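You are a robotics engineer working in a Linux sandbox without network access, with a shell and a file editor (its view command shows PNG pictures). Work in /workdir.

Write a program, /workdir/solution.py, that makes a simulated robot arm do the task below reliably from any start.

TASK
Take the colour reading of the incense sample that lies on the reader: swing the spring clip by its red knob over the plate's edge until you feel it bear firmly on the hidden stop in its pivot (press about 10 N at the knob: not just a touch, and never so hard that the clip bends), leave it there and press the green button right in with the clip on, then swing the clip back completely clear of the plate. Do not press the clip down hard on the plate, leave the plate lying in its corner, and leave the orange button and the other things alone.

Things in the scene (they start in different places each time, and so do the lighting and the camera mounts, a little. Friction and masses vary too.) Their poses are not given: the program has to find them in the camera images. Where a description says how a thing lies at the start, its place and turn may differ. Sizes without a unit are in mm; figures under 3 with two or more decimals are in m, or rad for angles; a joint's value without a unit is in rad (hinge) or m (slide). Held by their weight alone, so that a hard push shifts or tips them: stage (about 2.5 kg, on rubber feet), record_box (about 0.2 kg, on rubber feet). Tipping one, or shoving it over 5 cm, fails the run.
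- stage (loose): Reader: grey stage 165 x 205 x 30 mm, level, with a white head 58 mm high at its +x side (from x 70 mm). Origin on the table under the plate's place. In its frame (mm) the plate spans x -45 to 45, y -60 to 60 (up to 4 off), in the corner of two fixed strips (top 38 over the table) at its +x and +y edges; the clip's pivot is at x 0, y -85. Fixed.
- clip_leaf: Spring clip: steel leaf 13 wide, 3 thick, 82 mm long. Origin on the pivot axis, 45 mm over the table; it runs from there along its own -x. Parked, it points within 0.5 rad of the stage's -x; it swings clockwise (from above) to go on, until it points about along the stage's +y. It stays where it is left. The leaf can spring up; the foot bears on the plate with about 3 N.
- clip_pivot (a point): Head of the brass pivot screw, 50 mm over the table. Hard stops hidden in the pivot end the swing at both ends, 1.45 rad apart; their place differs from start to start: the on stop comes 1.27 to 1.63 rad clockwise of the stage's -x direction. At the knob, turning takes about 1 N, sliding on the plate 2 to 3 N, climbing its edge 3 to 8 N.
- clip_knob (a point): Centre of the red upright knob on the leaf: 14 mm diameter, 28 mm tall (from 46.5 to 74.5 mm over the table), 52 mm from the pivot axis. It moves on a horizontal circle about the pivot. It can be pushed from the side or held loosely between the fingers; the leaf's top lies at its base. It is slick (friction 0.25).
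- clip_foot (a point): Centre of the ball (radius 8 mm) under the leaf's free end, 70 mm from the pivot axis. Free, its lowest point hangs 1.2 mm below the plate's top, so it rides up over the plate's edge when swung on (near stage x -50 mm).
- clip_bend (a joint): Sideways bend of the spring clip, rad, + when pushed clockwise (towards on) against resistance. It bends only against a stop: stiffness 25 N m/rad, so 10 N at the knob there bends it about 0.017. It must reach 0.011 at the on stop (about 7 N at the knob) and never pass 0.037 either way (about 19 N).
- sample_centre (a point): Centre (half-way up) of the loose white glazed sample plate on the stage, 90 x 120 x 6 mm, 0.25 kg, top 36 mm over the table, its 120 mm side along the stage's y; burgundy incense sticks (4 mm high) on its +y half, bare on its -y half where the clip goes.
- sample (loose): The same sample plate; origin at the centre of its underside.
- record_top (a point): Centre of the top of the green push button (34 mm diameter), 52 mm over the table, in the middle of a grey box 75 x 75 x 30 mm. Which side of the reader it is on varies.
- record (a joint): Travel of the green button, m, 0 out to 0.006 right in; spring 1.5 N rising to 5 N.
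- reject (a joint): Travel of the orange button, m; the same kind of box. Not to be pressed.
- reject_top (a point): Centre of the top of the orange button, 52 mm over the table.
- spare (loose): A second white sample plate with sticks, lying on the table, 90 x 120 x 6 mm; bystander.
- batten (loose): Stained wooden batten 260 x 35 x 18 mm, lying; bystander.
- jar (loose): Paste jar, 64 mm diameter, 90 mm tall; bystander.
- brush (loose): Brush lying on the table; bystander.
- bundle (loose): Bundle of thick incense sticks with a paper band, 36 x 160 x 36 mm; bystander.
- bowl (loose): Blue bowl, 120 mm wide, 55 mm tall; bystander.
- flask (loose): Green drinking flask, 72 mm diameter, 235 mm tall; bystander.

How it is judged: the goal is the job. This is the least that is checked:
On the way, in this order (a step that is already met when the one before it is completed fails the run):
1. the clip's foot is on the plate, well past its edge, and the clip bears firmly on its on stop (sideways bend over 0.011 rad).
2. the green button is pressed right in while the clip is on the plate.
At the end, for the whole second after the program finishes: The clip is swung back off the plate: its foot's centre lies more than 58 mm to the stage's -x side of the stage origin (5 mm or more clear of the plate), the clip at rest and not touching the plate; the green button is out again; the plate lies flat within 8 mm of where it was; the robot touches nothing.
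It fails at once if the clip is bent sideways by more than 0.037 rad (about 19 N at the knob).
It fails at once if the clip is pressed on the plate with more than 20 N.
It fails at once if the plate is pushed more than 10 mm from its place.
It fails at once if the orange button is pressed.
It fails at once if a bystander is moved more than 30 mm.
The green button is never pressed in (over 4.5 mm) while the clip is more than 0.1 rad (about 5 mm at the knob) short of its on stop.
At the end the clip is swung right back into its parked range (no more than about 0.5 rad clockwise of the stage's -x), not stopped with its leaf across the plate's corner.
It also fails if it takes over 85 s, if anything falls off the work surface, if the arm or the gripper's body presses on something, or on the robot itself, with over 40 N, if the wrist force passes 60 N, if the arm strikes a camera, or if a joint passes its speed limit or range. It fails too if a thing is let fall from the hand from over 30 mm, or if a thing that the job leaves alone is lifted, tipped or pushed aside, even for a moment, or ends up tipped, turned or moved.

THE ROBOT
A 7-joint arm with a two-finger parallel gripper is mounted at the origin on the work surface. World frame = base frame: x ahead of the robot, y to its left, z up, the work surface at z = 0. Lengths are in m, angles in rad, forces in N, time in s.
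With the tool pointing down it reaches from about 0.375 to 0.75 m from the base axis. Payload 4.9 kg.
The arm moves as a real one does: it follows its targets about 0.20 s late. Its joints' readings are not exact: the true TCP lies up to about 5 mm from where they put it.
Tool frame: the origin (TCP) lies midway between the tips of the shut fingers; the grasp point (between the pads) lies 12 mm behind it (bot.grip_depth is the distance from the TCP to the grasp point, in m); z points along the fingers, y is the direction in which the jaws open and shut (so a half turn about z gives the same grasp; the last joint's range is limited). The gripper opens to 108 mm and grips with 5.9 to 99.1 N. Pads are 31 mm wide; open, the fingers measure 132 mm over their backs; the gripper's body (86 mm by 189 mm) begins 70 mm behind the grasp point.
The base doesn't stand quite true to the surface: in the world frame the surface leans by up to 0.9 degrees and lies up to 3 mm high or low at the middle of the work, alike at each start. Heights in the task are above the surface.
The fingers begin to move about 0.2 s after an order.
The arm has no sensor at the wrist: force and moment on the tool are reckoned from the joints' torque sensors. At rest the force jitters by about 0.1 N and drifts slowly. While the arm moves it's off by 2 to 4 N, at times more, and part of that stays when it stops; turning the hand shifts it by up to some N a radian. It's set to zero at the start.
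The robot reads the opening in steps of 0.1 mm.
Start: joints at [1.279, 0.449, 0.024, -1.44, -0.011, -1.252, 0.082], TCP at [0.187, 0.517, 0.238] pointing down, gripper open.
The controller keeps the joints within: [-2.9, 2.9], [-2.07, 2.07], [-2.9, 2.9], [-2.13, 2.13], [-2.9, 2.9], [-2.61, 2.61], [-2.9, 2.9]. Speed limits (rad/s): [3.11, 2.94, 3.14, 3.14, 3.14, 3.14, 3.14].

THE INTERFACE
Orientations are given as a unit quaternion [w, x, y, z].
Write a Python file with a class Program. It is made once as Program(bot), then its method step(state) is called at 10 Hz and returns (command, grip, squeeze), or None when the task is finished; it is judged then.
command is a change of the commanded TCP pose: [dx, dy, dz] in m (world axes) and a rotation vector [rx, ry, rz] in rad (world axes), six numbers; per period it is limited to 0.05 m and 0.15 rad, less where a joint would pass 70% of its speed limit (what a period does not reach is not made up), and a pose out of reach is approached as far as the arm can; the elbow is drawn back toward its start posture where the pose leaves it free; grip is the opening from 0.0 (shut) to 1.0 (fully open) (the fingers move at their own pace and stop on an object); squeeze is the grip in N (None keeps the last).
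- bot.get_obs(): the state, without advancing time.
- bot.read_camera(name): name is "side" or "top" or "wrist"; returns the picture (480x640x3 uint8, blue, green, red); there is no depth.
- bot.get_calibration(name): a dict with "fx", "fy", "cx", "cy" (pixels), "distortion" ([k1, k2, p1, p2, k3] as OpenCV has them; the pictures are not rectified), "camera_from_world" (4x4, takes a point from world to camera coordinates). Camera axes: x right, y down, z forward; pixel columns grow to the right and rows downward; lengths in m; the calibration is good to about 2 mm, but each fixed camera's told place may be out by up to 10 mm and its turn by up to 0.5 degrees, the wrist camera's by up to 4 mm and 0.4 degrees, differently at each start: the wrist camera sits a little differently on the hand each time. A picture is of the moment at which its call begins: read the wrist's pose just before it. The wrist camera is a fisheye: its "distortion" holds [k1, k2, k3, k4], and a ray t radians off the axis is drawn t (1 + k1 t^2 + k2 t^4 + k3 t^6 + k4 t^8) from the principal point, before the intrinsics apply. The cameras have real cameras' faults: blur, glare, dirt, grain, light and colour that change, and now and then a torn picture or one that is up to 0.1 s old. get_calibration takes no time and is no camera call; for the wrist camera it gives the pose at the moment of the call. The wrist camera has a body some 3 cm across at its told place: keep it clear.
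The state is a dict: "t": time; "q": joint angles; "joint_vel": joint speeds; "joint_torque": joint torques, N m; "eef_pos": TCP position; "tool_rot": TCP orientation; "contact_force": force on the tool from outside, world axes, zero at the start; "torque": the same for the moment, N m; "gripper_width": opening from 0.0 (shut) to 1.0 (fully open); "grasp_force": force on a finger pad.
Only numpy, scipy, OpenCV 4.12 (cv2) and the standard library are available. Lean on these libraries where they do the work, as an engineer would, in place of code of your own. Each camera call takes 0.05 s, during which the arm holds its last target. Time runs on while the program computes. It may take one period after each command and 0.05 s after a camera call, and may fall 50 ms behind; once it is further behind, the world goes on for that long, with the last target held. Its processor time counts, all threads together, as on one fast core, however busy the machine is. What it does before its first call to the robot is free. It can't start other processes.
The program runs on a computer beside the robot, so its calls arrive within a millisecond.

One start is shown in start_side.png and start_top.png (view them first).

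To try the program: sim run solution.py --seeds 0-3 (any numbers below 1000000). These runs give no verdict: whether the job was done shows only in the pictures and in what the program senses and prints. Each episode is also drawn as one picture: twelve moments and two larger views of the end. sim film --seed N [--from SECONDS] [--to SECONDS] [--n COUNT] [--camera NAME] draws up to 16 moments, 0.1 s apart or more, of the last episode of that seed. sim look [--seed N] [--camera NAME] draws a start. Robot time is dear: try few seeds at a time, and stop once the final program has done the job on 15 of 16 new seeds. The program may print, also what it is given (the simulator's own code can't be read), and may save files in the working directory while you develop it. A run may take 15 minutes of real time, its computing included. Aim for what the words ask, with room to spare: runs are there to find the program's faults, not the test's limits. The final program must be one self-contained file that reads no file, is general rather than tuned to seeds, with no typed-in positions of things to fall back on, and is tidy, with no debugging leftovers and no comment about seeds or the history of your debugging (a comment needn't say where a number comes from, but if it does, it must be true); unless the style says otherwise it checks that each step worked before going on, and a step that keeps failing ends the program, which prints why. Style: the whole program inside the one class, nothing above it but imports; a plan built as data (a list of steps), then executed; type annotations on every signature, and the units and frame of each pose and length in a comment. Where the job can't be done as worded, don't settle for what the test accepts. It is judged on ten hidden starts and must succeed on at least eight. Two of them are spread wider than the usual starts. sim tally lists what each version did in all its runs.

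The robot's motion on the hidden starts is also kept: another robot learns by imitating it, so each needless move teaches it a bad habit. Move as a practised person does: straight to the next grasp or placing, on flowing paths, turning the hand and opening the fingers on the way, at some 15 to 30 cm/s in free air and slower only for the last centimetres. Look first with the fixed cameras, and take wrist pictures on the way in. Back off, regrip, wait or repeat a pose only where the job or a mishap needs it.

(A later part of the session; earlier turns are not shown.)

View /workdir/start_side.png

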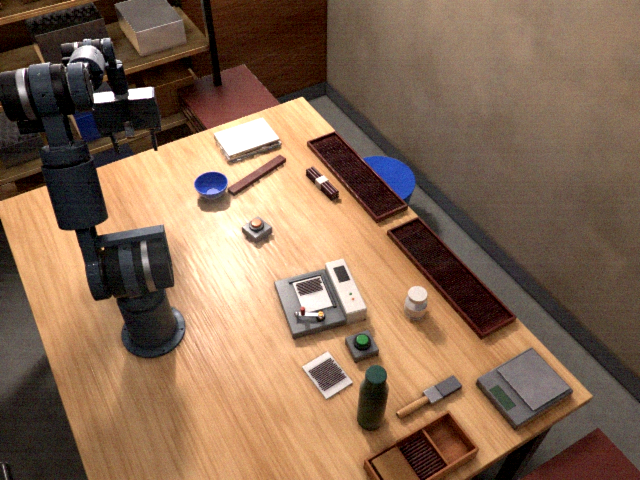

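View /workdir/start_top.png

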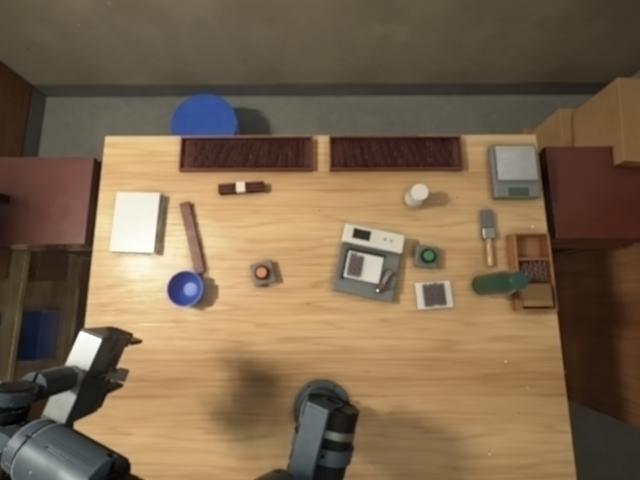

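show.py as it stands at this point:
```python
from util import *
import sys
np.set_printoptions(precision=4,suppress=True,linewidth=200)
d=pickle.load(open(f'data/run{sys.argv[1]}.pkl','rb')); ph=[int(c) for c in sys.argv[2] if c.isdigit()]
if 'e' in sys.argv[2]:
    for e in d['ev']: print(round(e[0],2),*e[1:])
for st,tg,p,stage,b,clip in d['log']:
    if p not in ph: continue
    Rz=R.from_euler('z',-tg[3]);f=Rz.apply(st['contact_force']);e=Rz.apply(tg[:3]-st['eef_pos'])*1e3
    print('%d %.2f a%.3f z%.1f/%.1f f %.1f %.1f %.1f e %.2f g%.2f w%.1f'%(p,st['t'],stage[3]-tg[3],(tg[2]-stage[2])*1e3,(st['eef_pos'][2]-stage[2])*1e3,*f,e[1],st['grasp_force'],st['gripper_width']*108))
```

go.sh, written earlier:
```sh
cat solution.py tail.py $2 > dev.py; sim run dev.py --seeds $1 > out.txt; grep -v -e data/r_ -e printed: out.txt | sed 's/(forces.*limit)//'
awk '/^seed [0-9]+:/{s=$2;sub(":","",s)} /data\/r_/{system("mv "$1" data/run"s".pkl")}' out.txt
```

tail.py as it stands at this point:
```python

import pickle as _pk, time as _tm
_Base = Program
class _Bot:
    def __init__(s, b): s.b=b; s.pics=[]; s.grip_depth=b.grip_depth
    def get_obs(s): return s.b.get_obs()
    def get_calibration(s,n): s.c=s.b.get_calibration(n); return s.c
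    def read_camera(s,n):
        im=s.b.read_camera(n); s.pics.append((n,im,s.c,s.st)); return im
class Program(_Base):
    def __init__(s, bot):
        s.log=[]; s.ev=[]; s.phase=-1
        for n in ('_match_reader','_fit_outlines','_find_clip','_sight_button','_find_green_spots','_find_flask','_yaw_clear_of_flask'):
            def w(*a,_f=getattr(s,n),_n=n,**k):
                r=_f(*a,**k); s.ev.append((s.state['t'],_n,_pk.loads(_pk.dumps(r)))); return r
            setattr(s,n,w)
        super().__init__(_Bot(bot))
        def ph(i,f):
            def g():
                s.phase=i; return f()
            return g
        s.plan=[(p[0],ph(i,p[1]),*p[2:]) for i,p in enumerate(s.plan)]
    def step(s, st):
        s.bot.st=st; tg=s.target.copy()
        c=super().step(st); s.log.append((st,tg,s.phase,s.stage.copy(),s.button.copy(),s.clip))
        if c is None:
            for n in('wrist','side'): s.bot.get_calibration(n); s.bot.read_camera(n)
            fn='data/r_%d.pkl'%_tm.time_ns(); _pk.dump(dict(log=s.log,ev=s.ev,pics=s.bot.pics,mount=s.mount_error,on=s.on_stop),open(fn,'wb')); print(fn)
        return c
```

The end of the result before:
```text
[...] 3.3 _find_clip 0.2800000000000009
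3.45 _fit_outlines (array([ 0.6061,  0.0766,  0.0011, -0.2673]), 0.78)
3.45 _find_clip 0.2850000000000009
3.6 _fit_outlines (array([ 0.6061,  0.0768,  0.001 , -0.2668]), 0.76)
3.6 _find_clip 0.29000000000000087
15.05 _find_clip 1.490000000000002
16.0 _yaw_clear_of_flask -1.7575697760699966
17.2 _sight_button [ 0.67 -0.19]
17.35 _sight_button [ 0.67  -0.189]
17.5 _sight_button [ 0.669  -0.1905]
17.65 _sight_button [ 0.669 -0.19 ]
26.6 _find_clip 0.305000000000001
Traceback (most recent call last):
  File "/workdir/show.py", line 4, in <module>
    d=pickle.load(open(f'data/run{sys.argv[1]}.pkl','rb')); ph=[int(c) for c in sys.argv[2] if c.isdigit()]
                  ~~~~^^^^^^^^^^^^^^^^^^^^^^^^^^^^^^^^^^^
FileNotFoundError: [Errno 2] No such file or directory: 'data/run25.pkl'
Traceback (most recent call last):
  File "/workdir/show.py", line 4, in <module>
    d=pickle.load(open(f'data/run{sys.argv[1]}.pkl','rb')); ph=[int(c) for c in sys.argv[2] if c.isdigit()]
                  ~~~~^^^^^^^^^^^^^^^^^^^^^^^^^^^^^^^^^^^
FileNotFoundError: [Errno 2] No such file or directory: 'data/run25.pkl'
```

```bash
cd /workdir; sed -i 's/s.button.copy()/s._button() if s.green_spots else None/; s/on=s.on_stop)/on=s.on_stop,fixed=s.green_spots[0]+(s.stage-s.surveyed_stage)[:3])/' tail.py; rm data/run*.pkl
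bash go.sh 3-4; bash go.sh 25; python3 show.py 3 e246 | grep -v -e match ; python3 show.py 4 2 | tail -16;python3 show.py 25 2 | tail -16; for s in 4 25; do python3 show.py $s e | grep -v match | tail -9; done
```

```text
seed 3: ran (21.49 s, 0.14 s of it while the program computed)
  peaks : {'wrist_N': 9.84, 'joint_speed': 0.32}
seed 4: ran (20.2 s, 0.15 s of it while the program computed)
  peaks : {'wrist_N': 13.31, 'joint_speed': 0.31}
seed 3 drawn, picture: /workdir/pics/film_50_3.png
seed 4 drawn, picture: /workdir/pics/film_50_4.png
2 run
seed 25: ran (20.06 s, 0.11 s of it while the program computed)
  peaks : {'wrist_N': 12.92, 'joint_speed': 0.43}
seed 25 drawn, picture: /workdir/pics/film_51_25.png
1 run
0.0 _find_green_spots [array([0.454, 0.36 , 0.052]), array([ 0.746, -0.368,  0.052]), array([ 0.354, -0.588,  0.052])]
0.0 _find_flask [ 0.35 -0.52]
0.0 _fit_outlines (array([ 0.0009,  0.0005, -0.0015]), 1.0)
0.0 _fit_outlines (array([ 0.0009,  0.0005, -0.0016]), 1.0)
0.0 _fit_outlines (array([ 0.0009,  0.0005, -0.0015]), 1.0)
1.19 _sight_button [0.452 0.366]
1.34 _sight_button [0.453 0.366]
1.49 _sight_button [0.458 0.355]
1.64 _sight_button [0.4535 0.365 ]
3.09 _fit_outlines (array([ 0.6256, -0.0949,  0.0037,  0.0275]), 0.9)
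3.09 _find_clip 0.1550000000000008
3.24 _fit_outlines (array([ 0.6258, -0.0948,  0.0033,  0.0278]), 0.91)
3.24 _find_clip 0.12500000000000078
3.39 _fit_outlines (array([ 0.6259, -0.0948,  0.0035,  0.0257]), 0.9)
3.39 _find_clip 0.12000000000000077
3.54 _fit_outlines (array([ 0.626 , -0.0948,  0.0036,  0.0261]), 0.92)
3.54 _find_clip 0.11500000000000077
3.69 _fit_outlines (array([ 0.6257, -0.0943,  0.0036,  0.0287]), 0.99)
3.69 _find_clip 0.11000000000000076
10.24 _yaw_clear_of_flask -1.6217691390591356
20.04 _fit_outlines (array([ 0.6252, -0.0935,  0.0095,  0.0467]), 0.87)
20.04 _find_clip 0.2550000000000009
2 4.34 a0.120 z56.0/62.7 f -1.8 -3.1 -2.0 e -0.60 g0.00 w28.0
2 4.44 a0.155 z56.0/59.1 f -1.3 -2.7 -0.7 e 1.33 g0.00 w28.0
2 4.54 a0.225 z56.0/57.4 f -1.0 -3.2 -1.2 e 4.35 g0.00 w28.0
2 4.64 a0.325 z56.0/56.8 f -1.0 -1.0 -1.7 e 7.95 g0.00 w28.0
2 4.74 a0.425 z56.0/56.3 f -0.5 -1.6 -2.2 e 9.49 g0.00 w28.0
2 4.84 a0.525 z56.0/56.2 f 0.4 -2.8 0.0 e 10.54 g0.71 w28.0
2 4.94 a0.625 z56.0/56.2 f 0.2 -5.4 -2.1 e 10.88 g0.79 w28.0
2 5.04 a0.725 z56.0/56.1 f 1.9 -3.2 -2.1 e 10.86 g0.80 w28.0
2 5.14 a0.825 z56.0/56.0 f 0.8 -3.4 -2.0 e 10.86 g0.81 w28.0
2 5.24 a0.925 z56.0/56.0 f -0.3 -2.4 -1.7 e 10.84 g0.81 w28.0
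2 5.34 a1.025 z56.0/56.0 f 1.4 -3.9 -2.8 e 10.82 g0.81 w28.0
2 5.44 a1.125 z56.0/56.0 f 1.7 -2.1 -1.6 e 10.73 g0.80 w28.0
2 5.54 a1.224 z56.0/56.1 f 2.1 -4.6 -1.0 e 11.00 g1.58 w28.0
2 5.64 a1.284 z56.0/56.1 f 2.6 -4.1 -1.2 e 9.20 g1.45 w28.0
2 5.74 a1.320 z56.0/55.8 f 2.2 -3.8 0.6 e 6.71 g1.34 w28.0
2 5.84 a1.341 z56.0/55.8 f 2.6 -5.0 -1.1 e 4.87 g1.23 w28.0
2 5.94 a1.345 z56.0/55.8 f 2.6 -3.7 -2.9 e 2.72 g0.99 w28.0
2 6.04 a1.356 z56.0/55.2 f 0.9 -3.6 -1.5 e 2.28 g1.00 w28.0
2 6.14 a1.368 z56.0/55.1 f 0.8 -3.0 -2.3 e 2.12 g0.84 w28.0
2 6.24 a1.379 z56.0/55.5 f 1.3 -3.6 -0.9 e 1.68 g0.91 w28.0
2 6.34 a1.391 z56.0/55.9 f 1.4 -2.7 -2.2 e 1.16 g0.95 w28.0
2 6.44 a1.402 z56.0/56.1 f 0.9 -3.4 -1.1 e 0.89 g0.95 w28.0
2 6.54 a1.414 z56.0/56.1 f 0.5 -3.4 -0.3 e 0.96 g1.00 w28.0
2 6.64 a1.425 z56.0/56.1 f -0.4 -3.2 0.1 e 1.05 g1.05 w28.0
2 6.74 a1.437 z56.0/56.1 f 0.1 -4.1 0.3 e 1.10 g1.10 w28.0
2 6.84 a1.448 z56.0/56.1 f 0.3 -5.2 -1.0 e 1.09 g1.09 w28.0
2 6.94 a1.460 z56.0/56.1 f 0.7 -5.2 -1.1 e 1.08 g1.10 w28.0
2 7.04 a1.472 z56.0/56.1 f 2.2 -5.1 -0.8 e 1.07 g1.10 w28.0
2 7.14 a1.483 z56.0/56.0 f 2.4 -4.7 -1.3 e 1.07 g1.11 w28.0
2 7.24 a1.495 z56.0/56.0 f 2.5 -2.8 -1.4 e 1.12 g1.11 w28.0
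2 7.34 a1.506 z56.0/56.0 f 2.2 -4.5 -1.2 e 1.21 g1.17 w28.0
2 7.44 a1.518 z56.0/55.9 f 2.3 -5.4 -1.8 e 1.29 g1.11 w28.0
2 7.54 a1.529 z56.0/55.8 f 2.4 -3.9 -1.4 e 1.43 g1.09 w28.0
2 7.64 a1.541 z56.0/55.8 f 2.5 -3.6 -1.3 e 1.31 g1.14 w28.0
2 7.74 a1.552 z56.0/55.9 f 2.1 -3.4 -1.4 e 1.03 g1.10 w28.0
2 7.84 a1.564 z56.0/55.9 f 1.7 -3.2 -2.1 e 1.05 g1.05 w28.0
2 7.94 a1.575 z56.0/55.9 f 1.9 -2.7 -1.7 e 1.06 g1.03 w28.0
2 8.04 a1.587 z56.0/55.9 f 1.6 -3.2 -1.4 e 1.07 g1.01 w28.0
2 8.14 a1.598 z56.0/55.9 f 2.2 -4.1 -2.9 e 1.07 g1.00 w28.0
2 8.24 a1.610 z56.0/55.9 f 2.3 -3.5 -3.3 e 1.10 g1.00 w28.0
2 8.34 a1.622 z56.0/56.0 f 2.7 -3.5 -2.6 e 1.11 g0.99 w28.0
2 8.44 a1.633 z56.0/56.0 f 2.4 -3.6 -2.9 e 1.10 g1.00 w28.0
2 8.54 a1.645 z56.0/56.0 f 1.9 -3.8 -3.7 e 1.06 g1.00 w28.0
2 8.64 a1.656 z56.0/56.0 f 0.7 -3.1 -4.0 e 1.09 g1.01 w28.0
2 8.74 a1.668 z56.0/56.0 f -0.4 -4.4 -2.8 e 1.09 g1.02 w28.0
2 8.84 a1.679 z56.0/56.0 f 0.2 -3.7 -2.8 e 1.07 g1.02 w28.0
2 8.94 a1.691 z56.0/56.1 f 0.1 -3.4 -2.8 e 1.07 g1.03 w28.0
2 9.04 a1.702 z56.0/56.1 f 0.6 -3.2 -3.2 e 1.05 g1.00 w28.0
2 9.14 a1.714 z56.0/56.1 f 1.3 -4.2 -2.5 e 1.17 g1.39 w28.0
2 9.24 a1.725 z56.0/56.1 f 2.0 -6.0 -2.3 e 1.46 g1.87 w28.0
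2 9.34 a1.733 z56.0/56.2 f 2.1 -7.8 -3.8 e 1.47 g2.44 w28.0
2 9.44 a1.739 z56.0/56.2 f 2.3 -8.4 -3.0 e 1.48 g3.01 w28.1
2 9.54 a1.745 z56.0/56.0 f 2.2 -8.7 1.2 e 1.65 g3.56 w28.1
2 9.64 a1.748 z56.0/55.9 f 1.7 -9.5 2.3 e 1.68 g3.89 w28.1
2 9.74 a1.750 z56.0/56.0 f 2.5 -9.9 1.8 e 1.54 g4.27 w28.1
2 9.84 a1.752 z56.0/56.0 f 2.2 -10.7 0.5 e 1.37 g4.70 w28.1
2 9.94 a1.752 z56.0/56.0 f 2.2 -10.8 1.7 e 1.33 g4.65 w28.1
2 10.04 a1.717 z56.0/56.0 f 1.2 -9.8 1.2 e -0.38 g4.07 w28.1
2 10.14 a1.693 z56.0/56.0 f 1.5 -8.0 1.0 e -1.42 g3.25 w28.1
4 13.14 a1.649 z55.0/61.8 f 2.1 -1.9 -2.3 e -0.42 g0.00 w1.9
4 13.24 a1.649 z53.7/58.1 f 3.1 -1.1 -2.2 e -0.26 g0.00 w1.9
4 13.34 a1.649 z52.4/55.8 f 2.1 -1.9 -3.1 e -0.30 g0.00 w1.9
4 13.44 a1.649 z51.1/54.1 f 2.0 -1.3 -2.4 e -0.27 g0.00 w1.9
4 13.54 a1.649 z49.8/52.7 f 1.1 -0.8 -2.1 e -0.27 g0.00 w1.9
4 13.64 a1.649 z48.5/51.3 f 1.3 -0.0 -0.9 e -0.24 g0.76 w1.9
4 13.74 a1.649 z47.2/50.0 f 2.1 -1.6 0.3 e -0.27 g1.12 w1.9
4 13.84 a1.649 z46.6/48.7 f 1.9 -1.4 1.7 e -0.31 g1.50 w1.9
4 13.94 a1.649 z46.0/47.6 f 1.1 -1.8 2.3 e -0.30 g1.80 w1.9
4 14.04 a1.649 z46.0/46.9 f 1.2 -1.6 2.6 e -0.30 g2.02 w1.9
4 14.14 a1.649 z45.6/46.4 f 1.0 -1.9 2.7 e -0.31 g2.14 w1.9
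4 14.24 a1.649 z45.2/46.1 f 0.9 -1.4 3.0 e -0.30 g2.24 w1.9
4 14.34 a1.649 z45.0/45.8 f 1.0 -1.0 2.8 e -0.31 g2.35 w1.9
4 14.44 a1.649 z44.8/45.5 f 1.9 -1.2 6.2 e -0.32 g4.13 w1.9
6 17.44 a1.592 z56.0/64.0 f 1.6 -1.5 -1.4 e -0.23 g0.00 w28.0
6 17.54 a1.557 z56.0/59.8 f 1.9 -0.9 -3.2 e -2.01 g0.00 w28.0
6 17.64 a1.487 z56.0/57.2 f 2.6 -0.2 -1.8 e -4.66 g0.00 w28.0
6 17.74 a1.387 z56.0/55.4 f 2.1 -0.8 -1.3 e -7.32 g0.00 w28.0
6 17.84 a1.287 z56.0/55.0 f 0.8 -0.6 -2.2 e -8.80 g0.00 w28.0
6 17.94 a1.187 z56.0/55.3 f 2.6 0.5 -2.5 e -9.92 g0.98 w28.0
6 18.04 a1.087 z56.0/55.5 f 4.4 -1.5 -2.9 e -10.50 g1.03 w28.0
6 18.14 a0.987 z56.0/55.6 f 4.5 0.1 -1.9 e -10.60 g1.03 w28.0
6 18.24 a0.887 z56.0/55.6 f 3.3 -0.3 -1.6 e -10.63 g1.03 w28.0
6 18.34 a0.787 z56.0/55.6 f 3.9 1.1 -2.6 e -10.70 g1.04 w28.0
6 18.44 a0.687 z56.0/55.6 f 3.1 -0.7 -3.6 e -10.71 g1.04 w28.0
6 18.54 a0.587 z56.0/55.7 f 1.4 0.9 -2.9 e -10.74 g0.88 w28.0
6 18.64 a0.487 z56.0/55.5 f 1.9 0.7 -3.8 e -10.58 g0.63 w28.0
6 18.74 a0.387 z56.0/55.6 f 1.0 -1.1 -2.7 e -10.53 g0.63 w28.0
6 18.84 a0.287 z56.0/55.6 f 0.5 0.7 -2.0 e -10.53 g0.61 w28.0
6 18.94 a0.199 z56.0/55.6 f 2.0 -0.8 -2.6 e -9.91 g0.60 w28.0
6 19.04 a0.147 z56.0/55.6 f 2.0 -0.7 -2.0 e -7.81 g0.58 w28.0
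6 19.14 a0.116 z56.0/55.6 f -0.6 -1.1 -2.0 e -5.51 g0.62 w28.0
6 19.24 a0.097 z56.0/55.6 f -0.8 -1.1 -0.2 e -3.60 g0.51 w28.0
6 19.34 a0.122 z56.0/55.7 f 0.8 -0.3 -0.3 e -0.85 g0.47 w28.0
6 19.44 a0.131 z56.0/56.1 f -0.2 -1.5 -1.3 e 0.51 g0.52 w28.0
6 19.54 a0.131 z60.0/56.4 f 0.1 -2.2 -2.2 e 0.75 g0.38 w28.0
6 19.64 a0.131 z71.0/57.6 f 0.5 -3.3 -2.5 e 0.28 g0.00 w28.0
6 19.74 a0.131 z86.0/62.8 f 0.0 -1.0 -2.1 e -0.12 g0.00 w28.0
6 19.84 a0.131 z101.0/74.1 f 0.5 -2.2 -1.2 e -0.04 g0.00 w28.0
6 19.94 a0.131 z112.0/88.5 f -0.8 -1.1 -0.8 e 0.17 g0.00 w28.0
6 20.04 a0.131 z116.0/101.8 f -1.6 -2.4 -1.8 e 0.28 g0.00 w28.0
2 9.15 a1.783 z56.0/55.9 f -4.4 -2.8 3.6 e 1.51 g3.16 w28.1
2 9.25 a1.789 z56.0/55.9 f -3.8 -3.9 3.6 e 1.62 g3.51 w28.1
2 9.35 a1.793 z56.0/56.0 f -2.6 -4.7 2.7 e 1.58 g3.80 w28.1
2 9.45 a1.795 z56.0/56.0 f -2.2 -5.2 3.0 e 1.41 g4.14 w28.1
2 9.55 a1.798 z56.0/56.0 f -2.3 -5.6 3.6 e 1.42 g4.37 w28.1
2 9.65 a1.799 z56.0/56.0 f -2.3 -4.6 3.3 e 1.48 g4.37 w28.1
2 9.75 a1.801 z56.0/56.0 f -2.2 -4.7 2.8 e 1.57 g4.40 w28.1
2 9.85 a1.803 z56.0/56.0 f -2.3 -4.5 2.7 e 1.67 g4.42 w28.1
2 9.95 a1.805 z56.0/56.0 f -2.4 -4.8 2.8 e 1.74 g4.47 w28.1
2 10.05 a1.806 z56.0/56.0 f -2.7 -5.3 2.4 e 1.83 g4.48 w28.1
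2 10.15 a1.808 z56.0/56.0 f -2.4 -5.3 2.9 e 1.88 g4.54 w28.1
2 10.25 a1.809 z56.0/56.0 f -2.6 -5.6 2.7 e 1.89 g4.56 w28.1
2 10.35 a1.811 z56.0/55.9 f -2.3 -6.1 3.2 e 1.96 g4.69 w28.1
2 10.45 a1.811 z56.0/56.0 f -1.9 -6.5 3.4 e 1.93 g4.73 w28.1
2 10.55 a1.776 z56.0/56.0 f -2.8 -6.4 4.1 e 0.11 g4.77 w28.1
2 10.65 a1.752 z56.0/56.0 f -3.3 -3.8 2.4 e -0.93 g3.65 w28.1
2 7.31 a1.493 z56.0/56.0 f -3.3 -5.3 6.4 e 1.49 g2.21 w28.0
2 7.41 a1.499 z56.0/56.0 f -2.4 -7.3 6.6 e 1.49 g2.78 w28.0
2 7.51 a1.505 z56.0/56.0 f -2.4 -8.3 6.5 e 1.59 g3.10 w28.1
2 7.61 a1.511 z56.0/56.0 f -1.4 -9.2 6.6 e 1.70 g3.51 w28.1
2 7.71 a1.514 z56.0/56.0 f -1.7 -8.9 6.5 e 1.76 g3.68 w28.1
2 7.81 a1.518 z56.0/56.0 f -1.8 -8.9 6.6 e 1.83 g3.91 w28.1
2 7.91 a1.522 z56.0/56.0 f -1.2 -9.6 6.7 e 1.93 g4.08 w28.1
2 8.01 a1.524 z56.0/56.0 f -1.2 -9.8 6.7 e 1.96 g4.21 w28.1
2 8.11 a1.526 z56.0/56.0 f -1.4 -10.1 7.1 e 2.03 g4.37 w28.1
2 8.21 a1.528 z56.0/56.0 f -1.7 -10.2 7.6 e 2.05 g4.43 w28.1
2 8.31 a1.529 z56.0/56.0 f -1.9 -9.9 7.2 e 2.10 g4.43 w28.1
2 8.41 a1.531 z56.0/56.0 f -1.8 -10.1 7.2 e 2.12 g4.58 w28.1
2 8.51 a1.532 z56.0/56.0 f -1.6 -10.5 7.3 e 2.16 g4.68 w28.1
2 8.61 a1.533 z56.0/56.0 f -1.4 -10.7 7.2 e 2.10 g4.70 w28.1
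2 8.71 a1.498 z56.0/55.9 f -2.1 -10.7 8.0 e 0.35 g4.59 w28.1
2 8.81 a1.473 z56.0/55.9 f -1.9 -8.1 6.8 e -0.73 g3.49 w28.1
3.2 _fit_outlines (array([ 0.6063,  0.0762,  0.005 , -0.2693]), 0.99)
3.2 _find_clip 0.2800000000000009
10.75 _sight_button [ 0.6695 -0.1877]
10.75 _yaw_clear_of_flask -2.0142118972337335
10.75 _sight_button [ 0.6695 -0.1877]
10.95 _sight_button [ 0.6695 -0.1877]
11.1 _sight_button [ 0.6695 -0.1887]
18.75 _fit_outlines (array([ 0.6055,  0.0768,  0.0062, -0.2571]), 0.95)
18.75 _find_clip 0.30000000000000093
3.66 _fit_outlines (array([ 0.5379, -0.1444,  0.0006, -0.0461]), 0.75)
3.66 _find_clip -0.04999999999999938
8.91 _sight_button [ 0.4404 -0.3827]
8.91 _yaw_clear_of_flask 0.8889223911285106
8.91 _sight_button [ 0.4404 -0.3837]
9.11 _sight_button [ 0.4404 -0.3837]
9.26 _sight_button [ 0.4394 -0.3842]
18.61 _fit_outlines (array([ 0.5356, -0.1391,  0.005 , -0.0779]), 0.98)
18.61 _find_clip 0.045000000000000706
```

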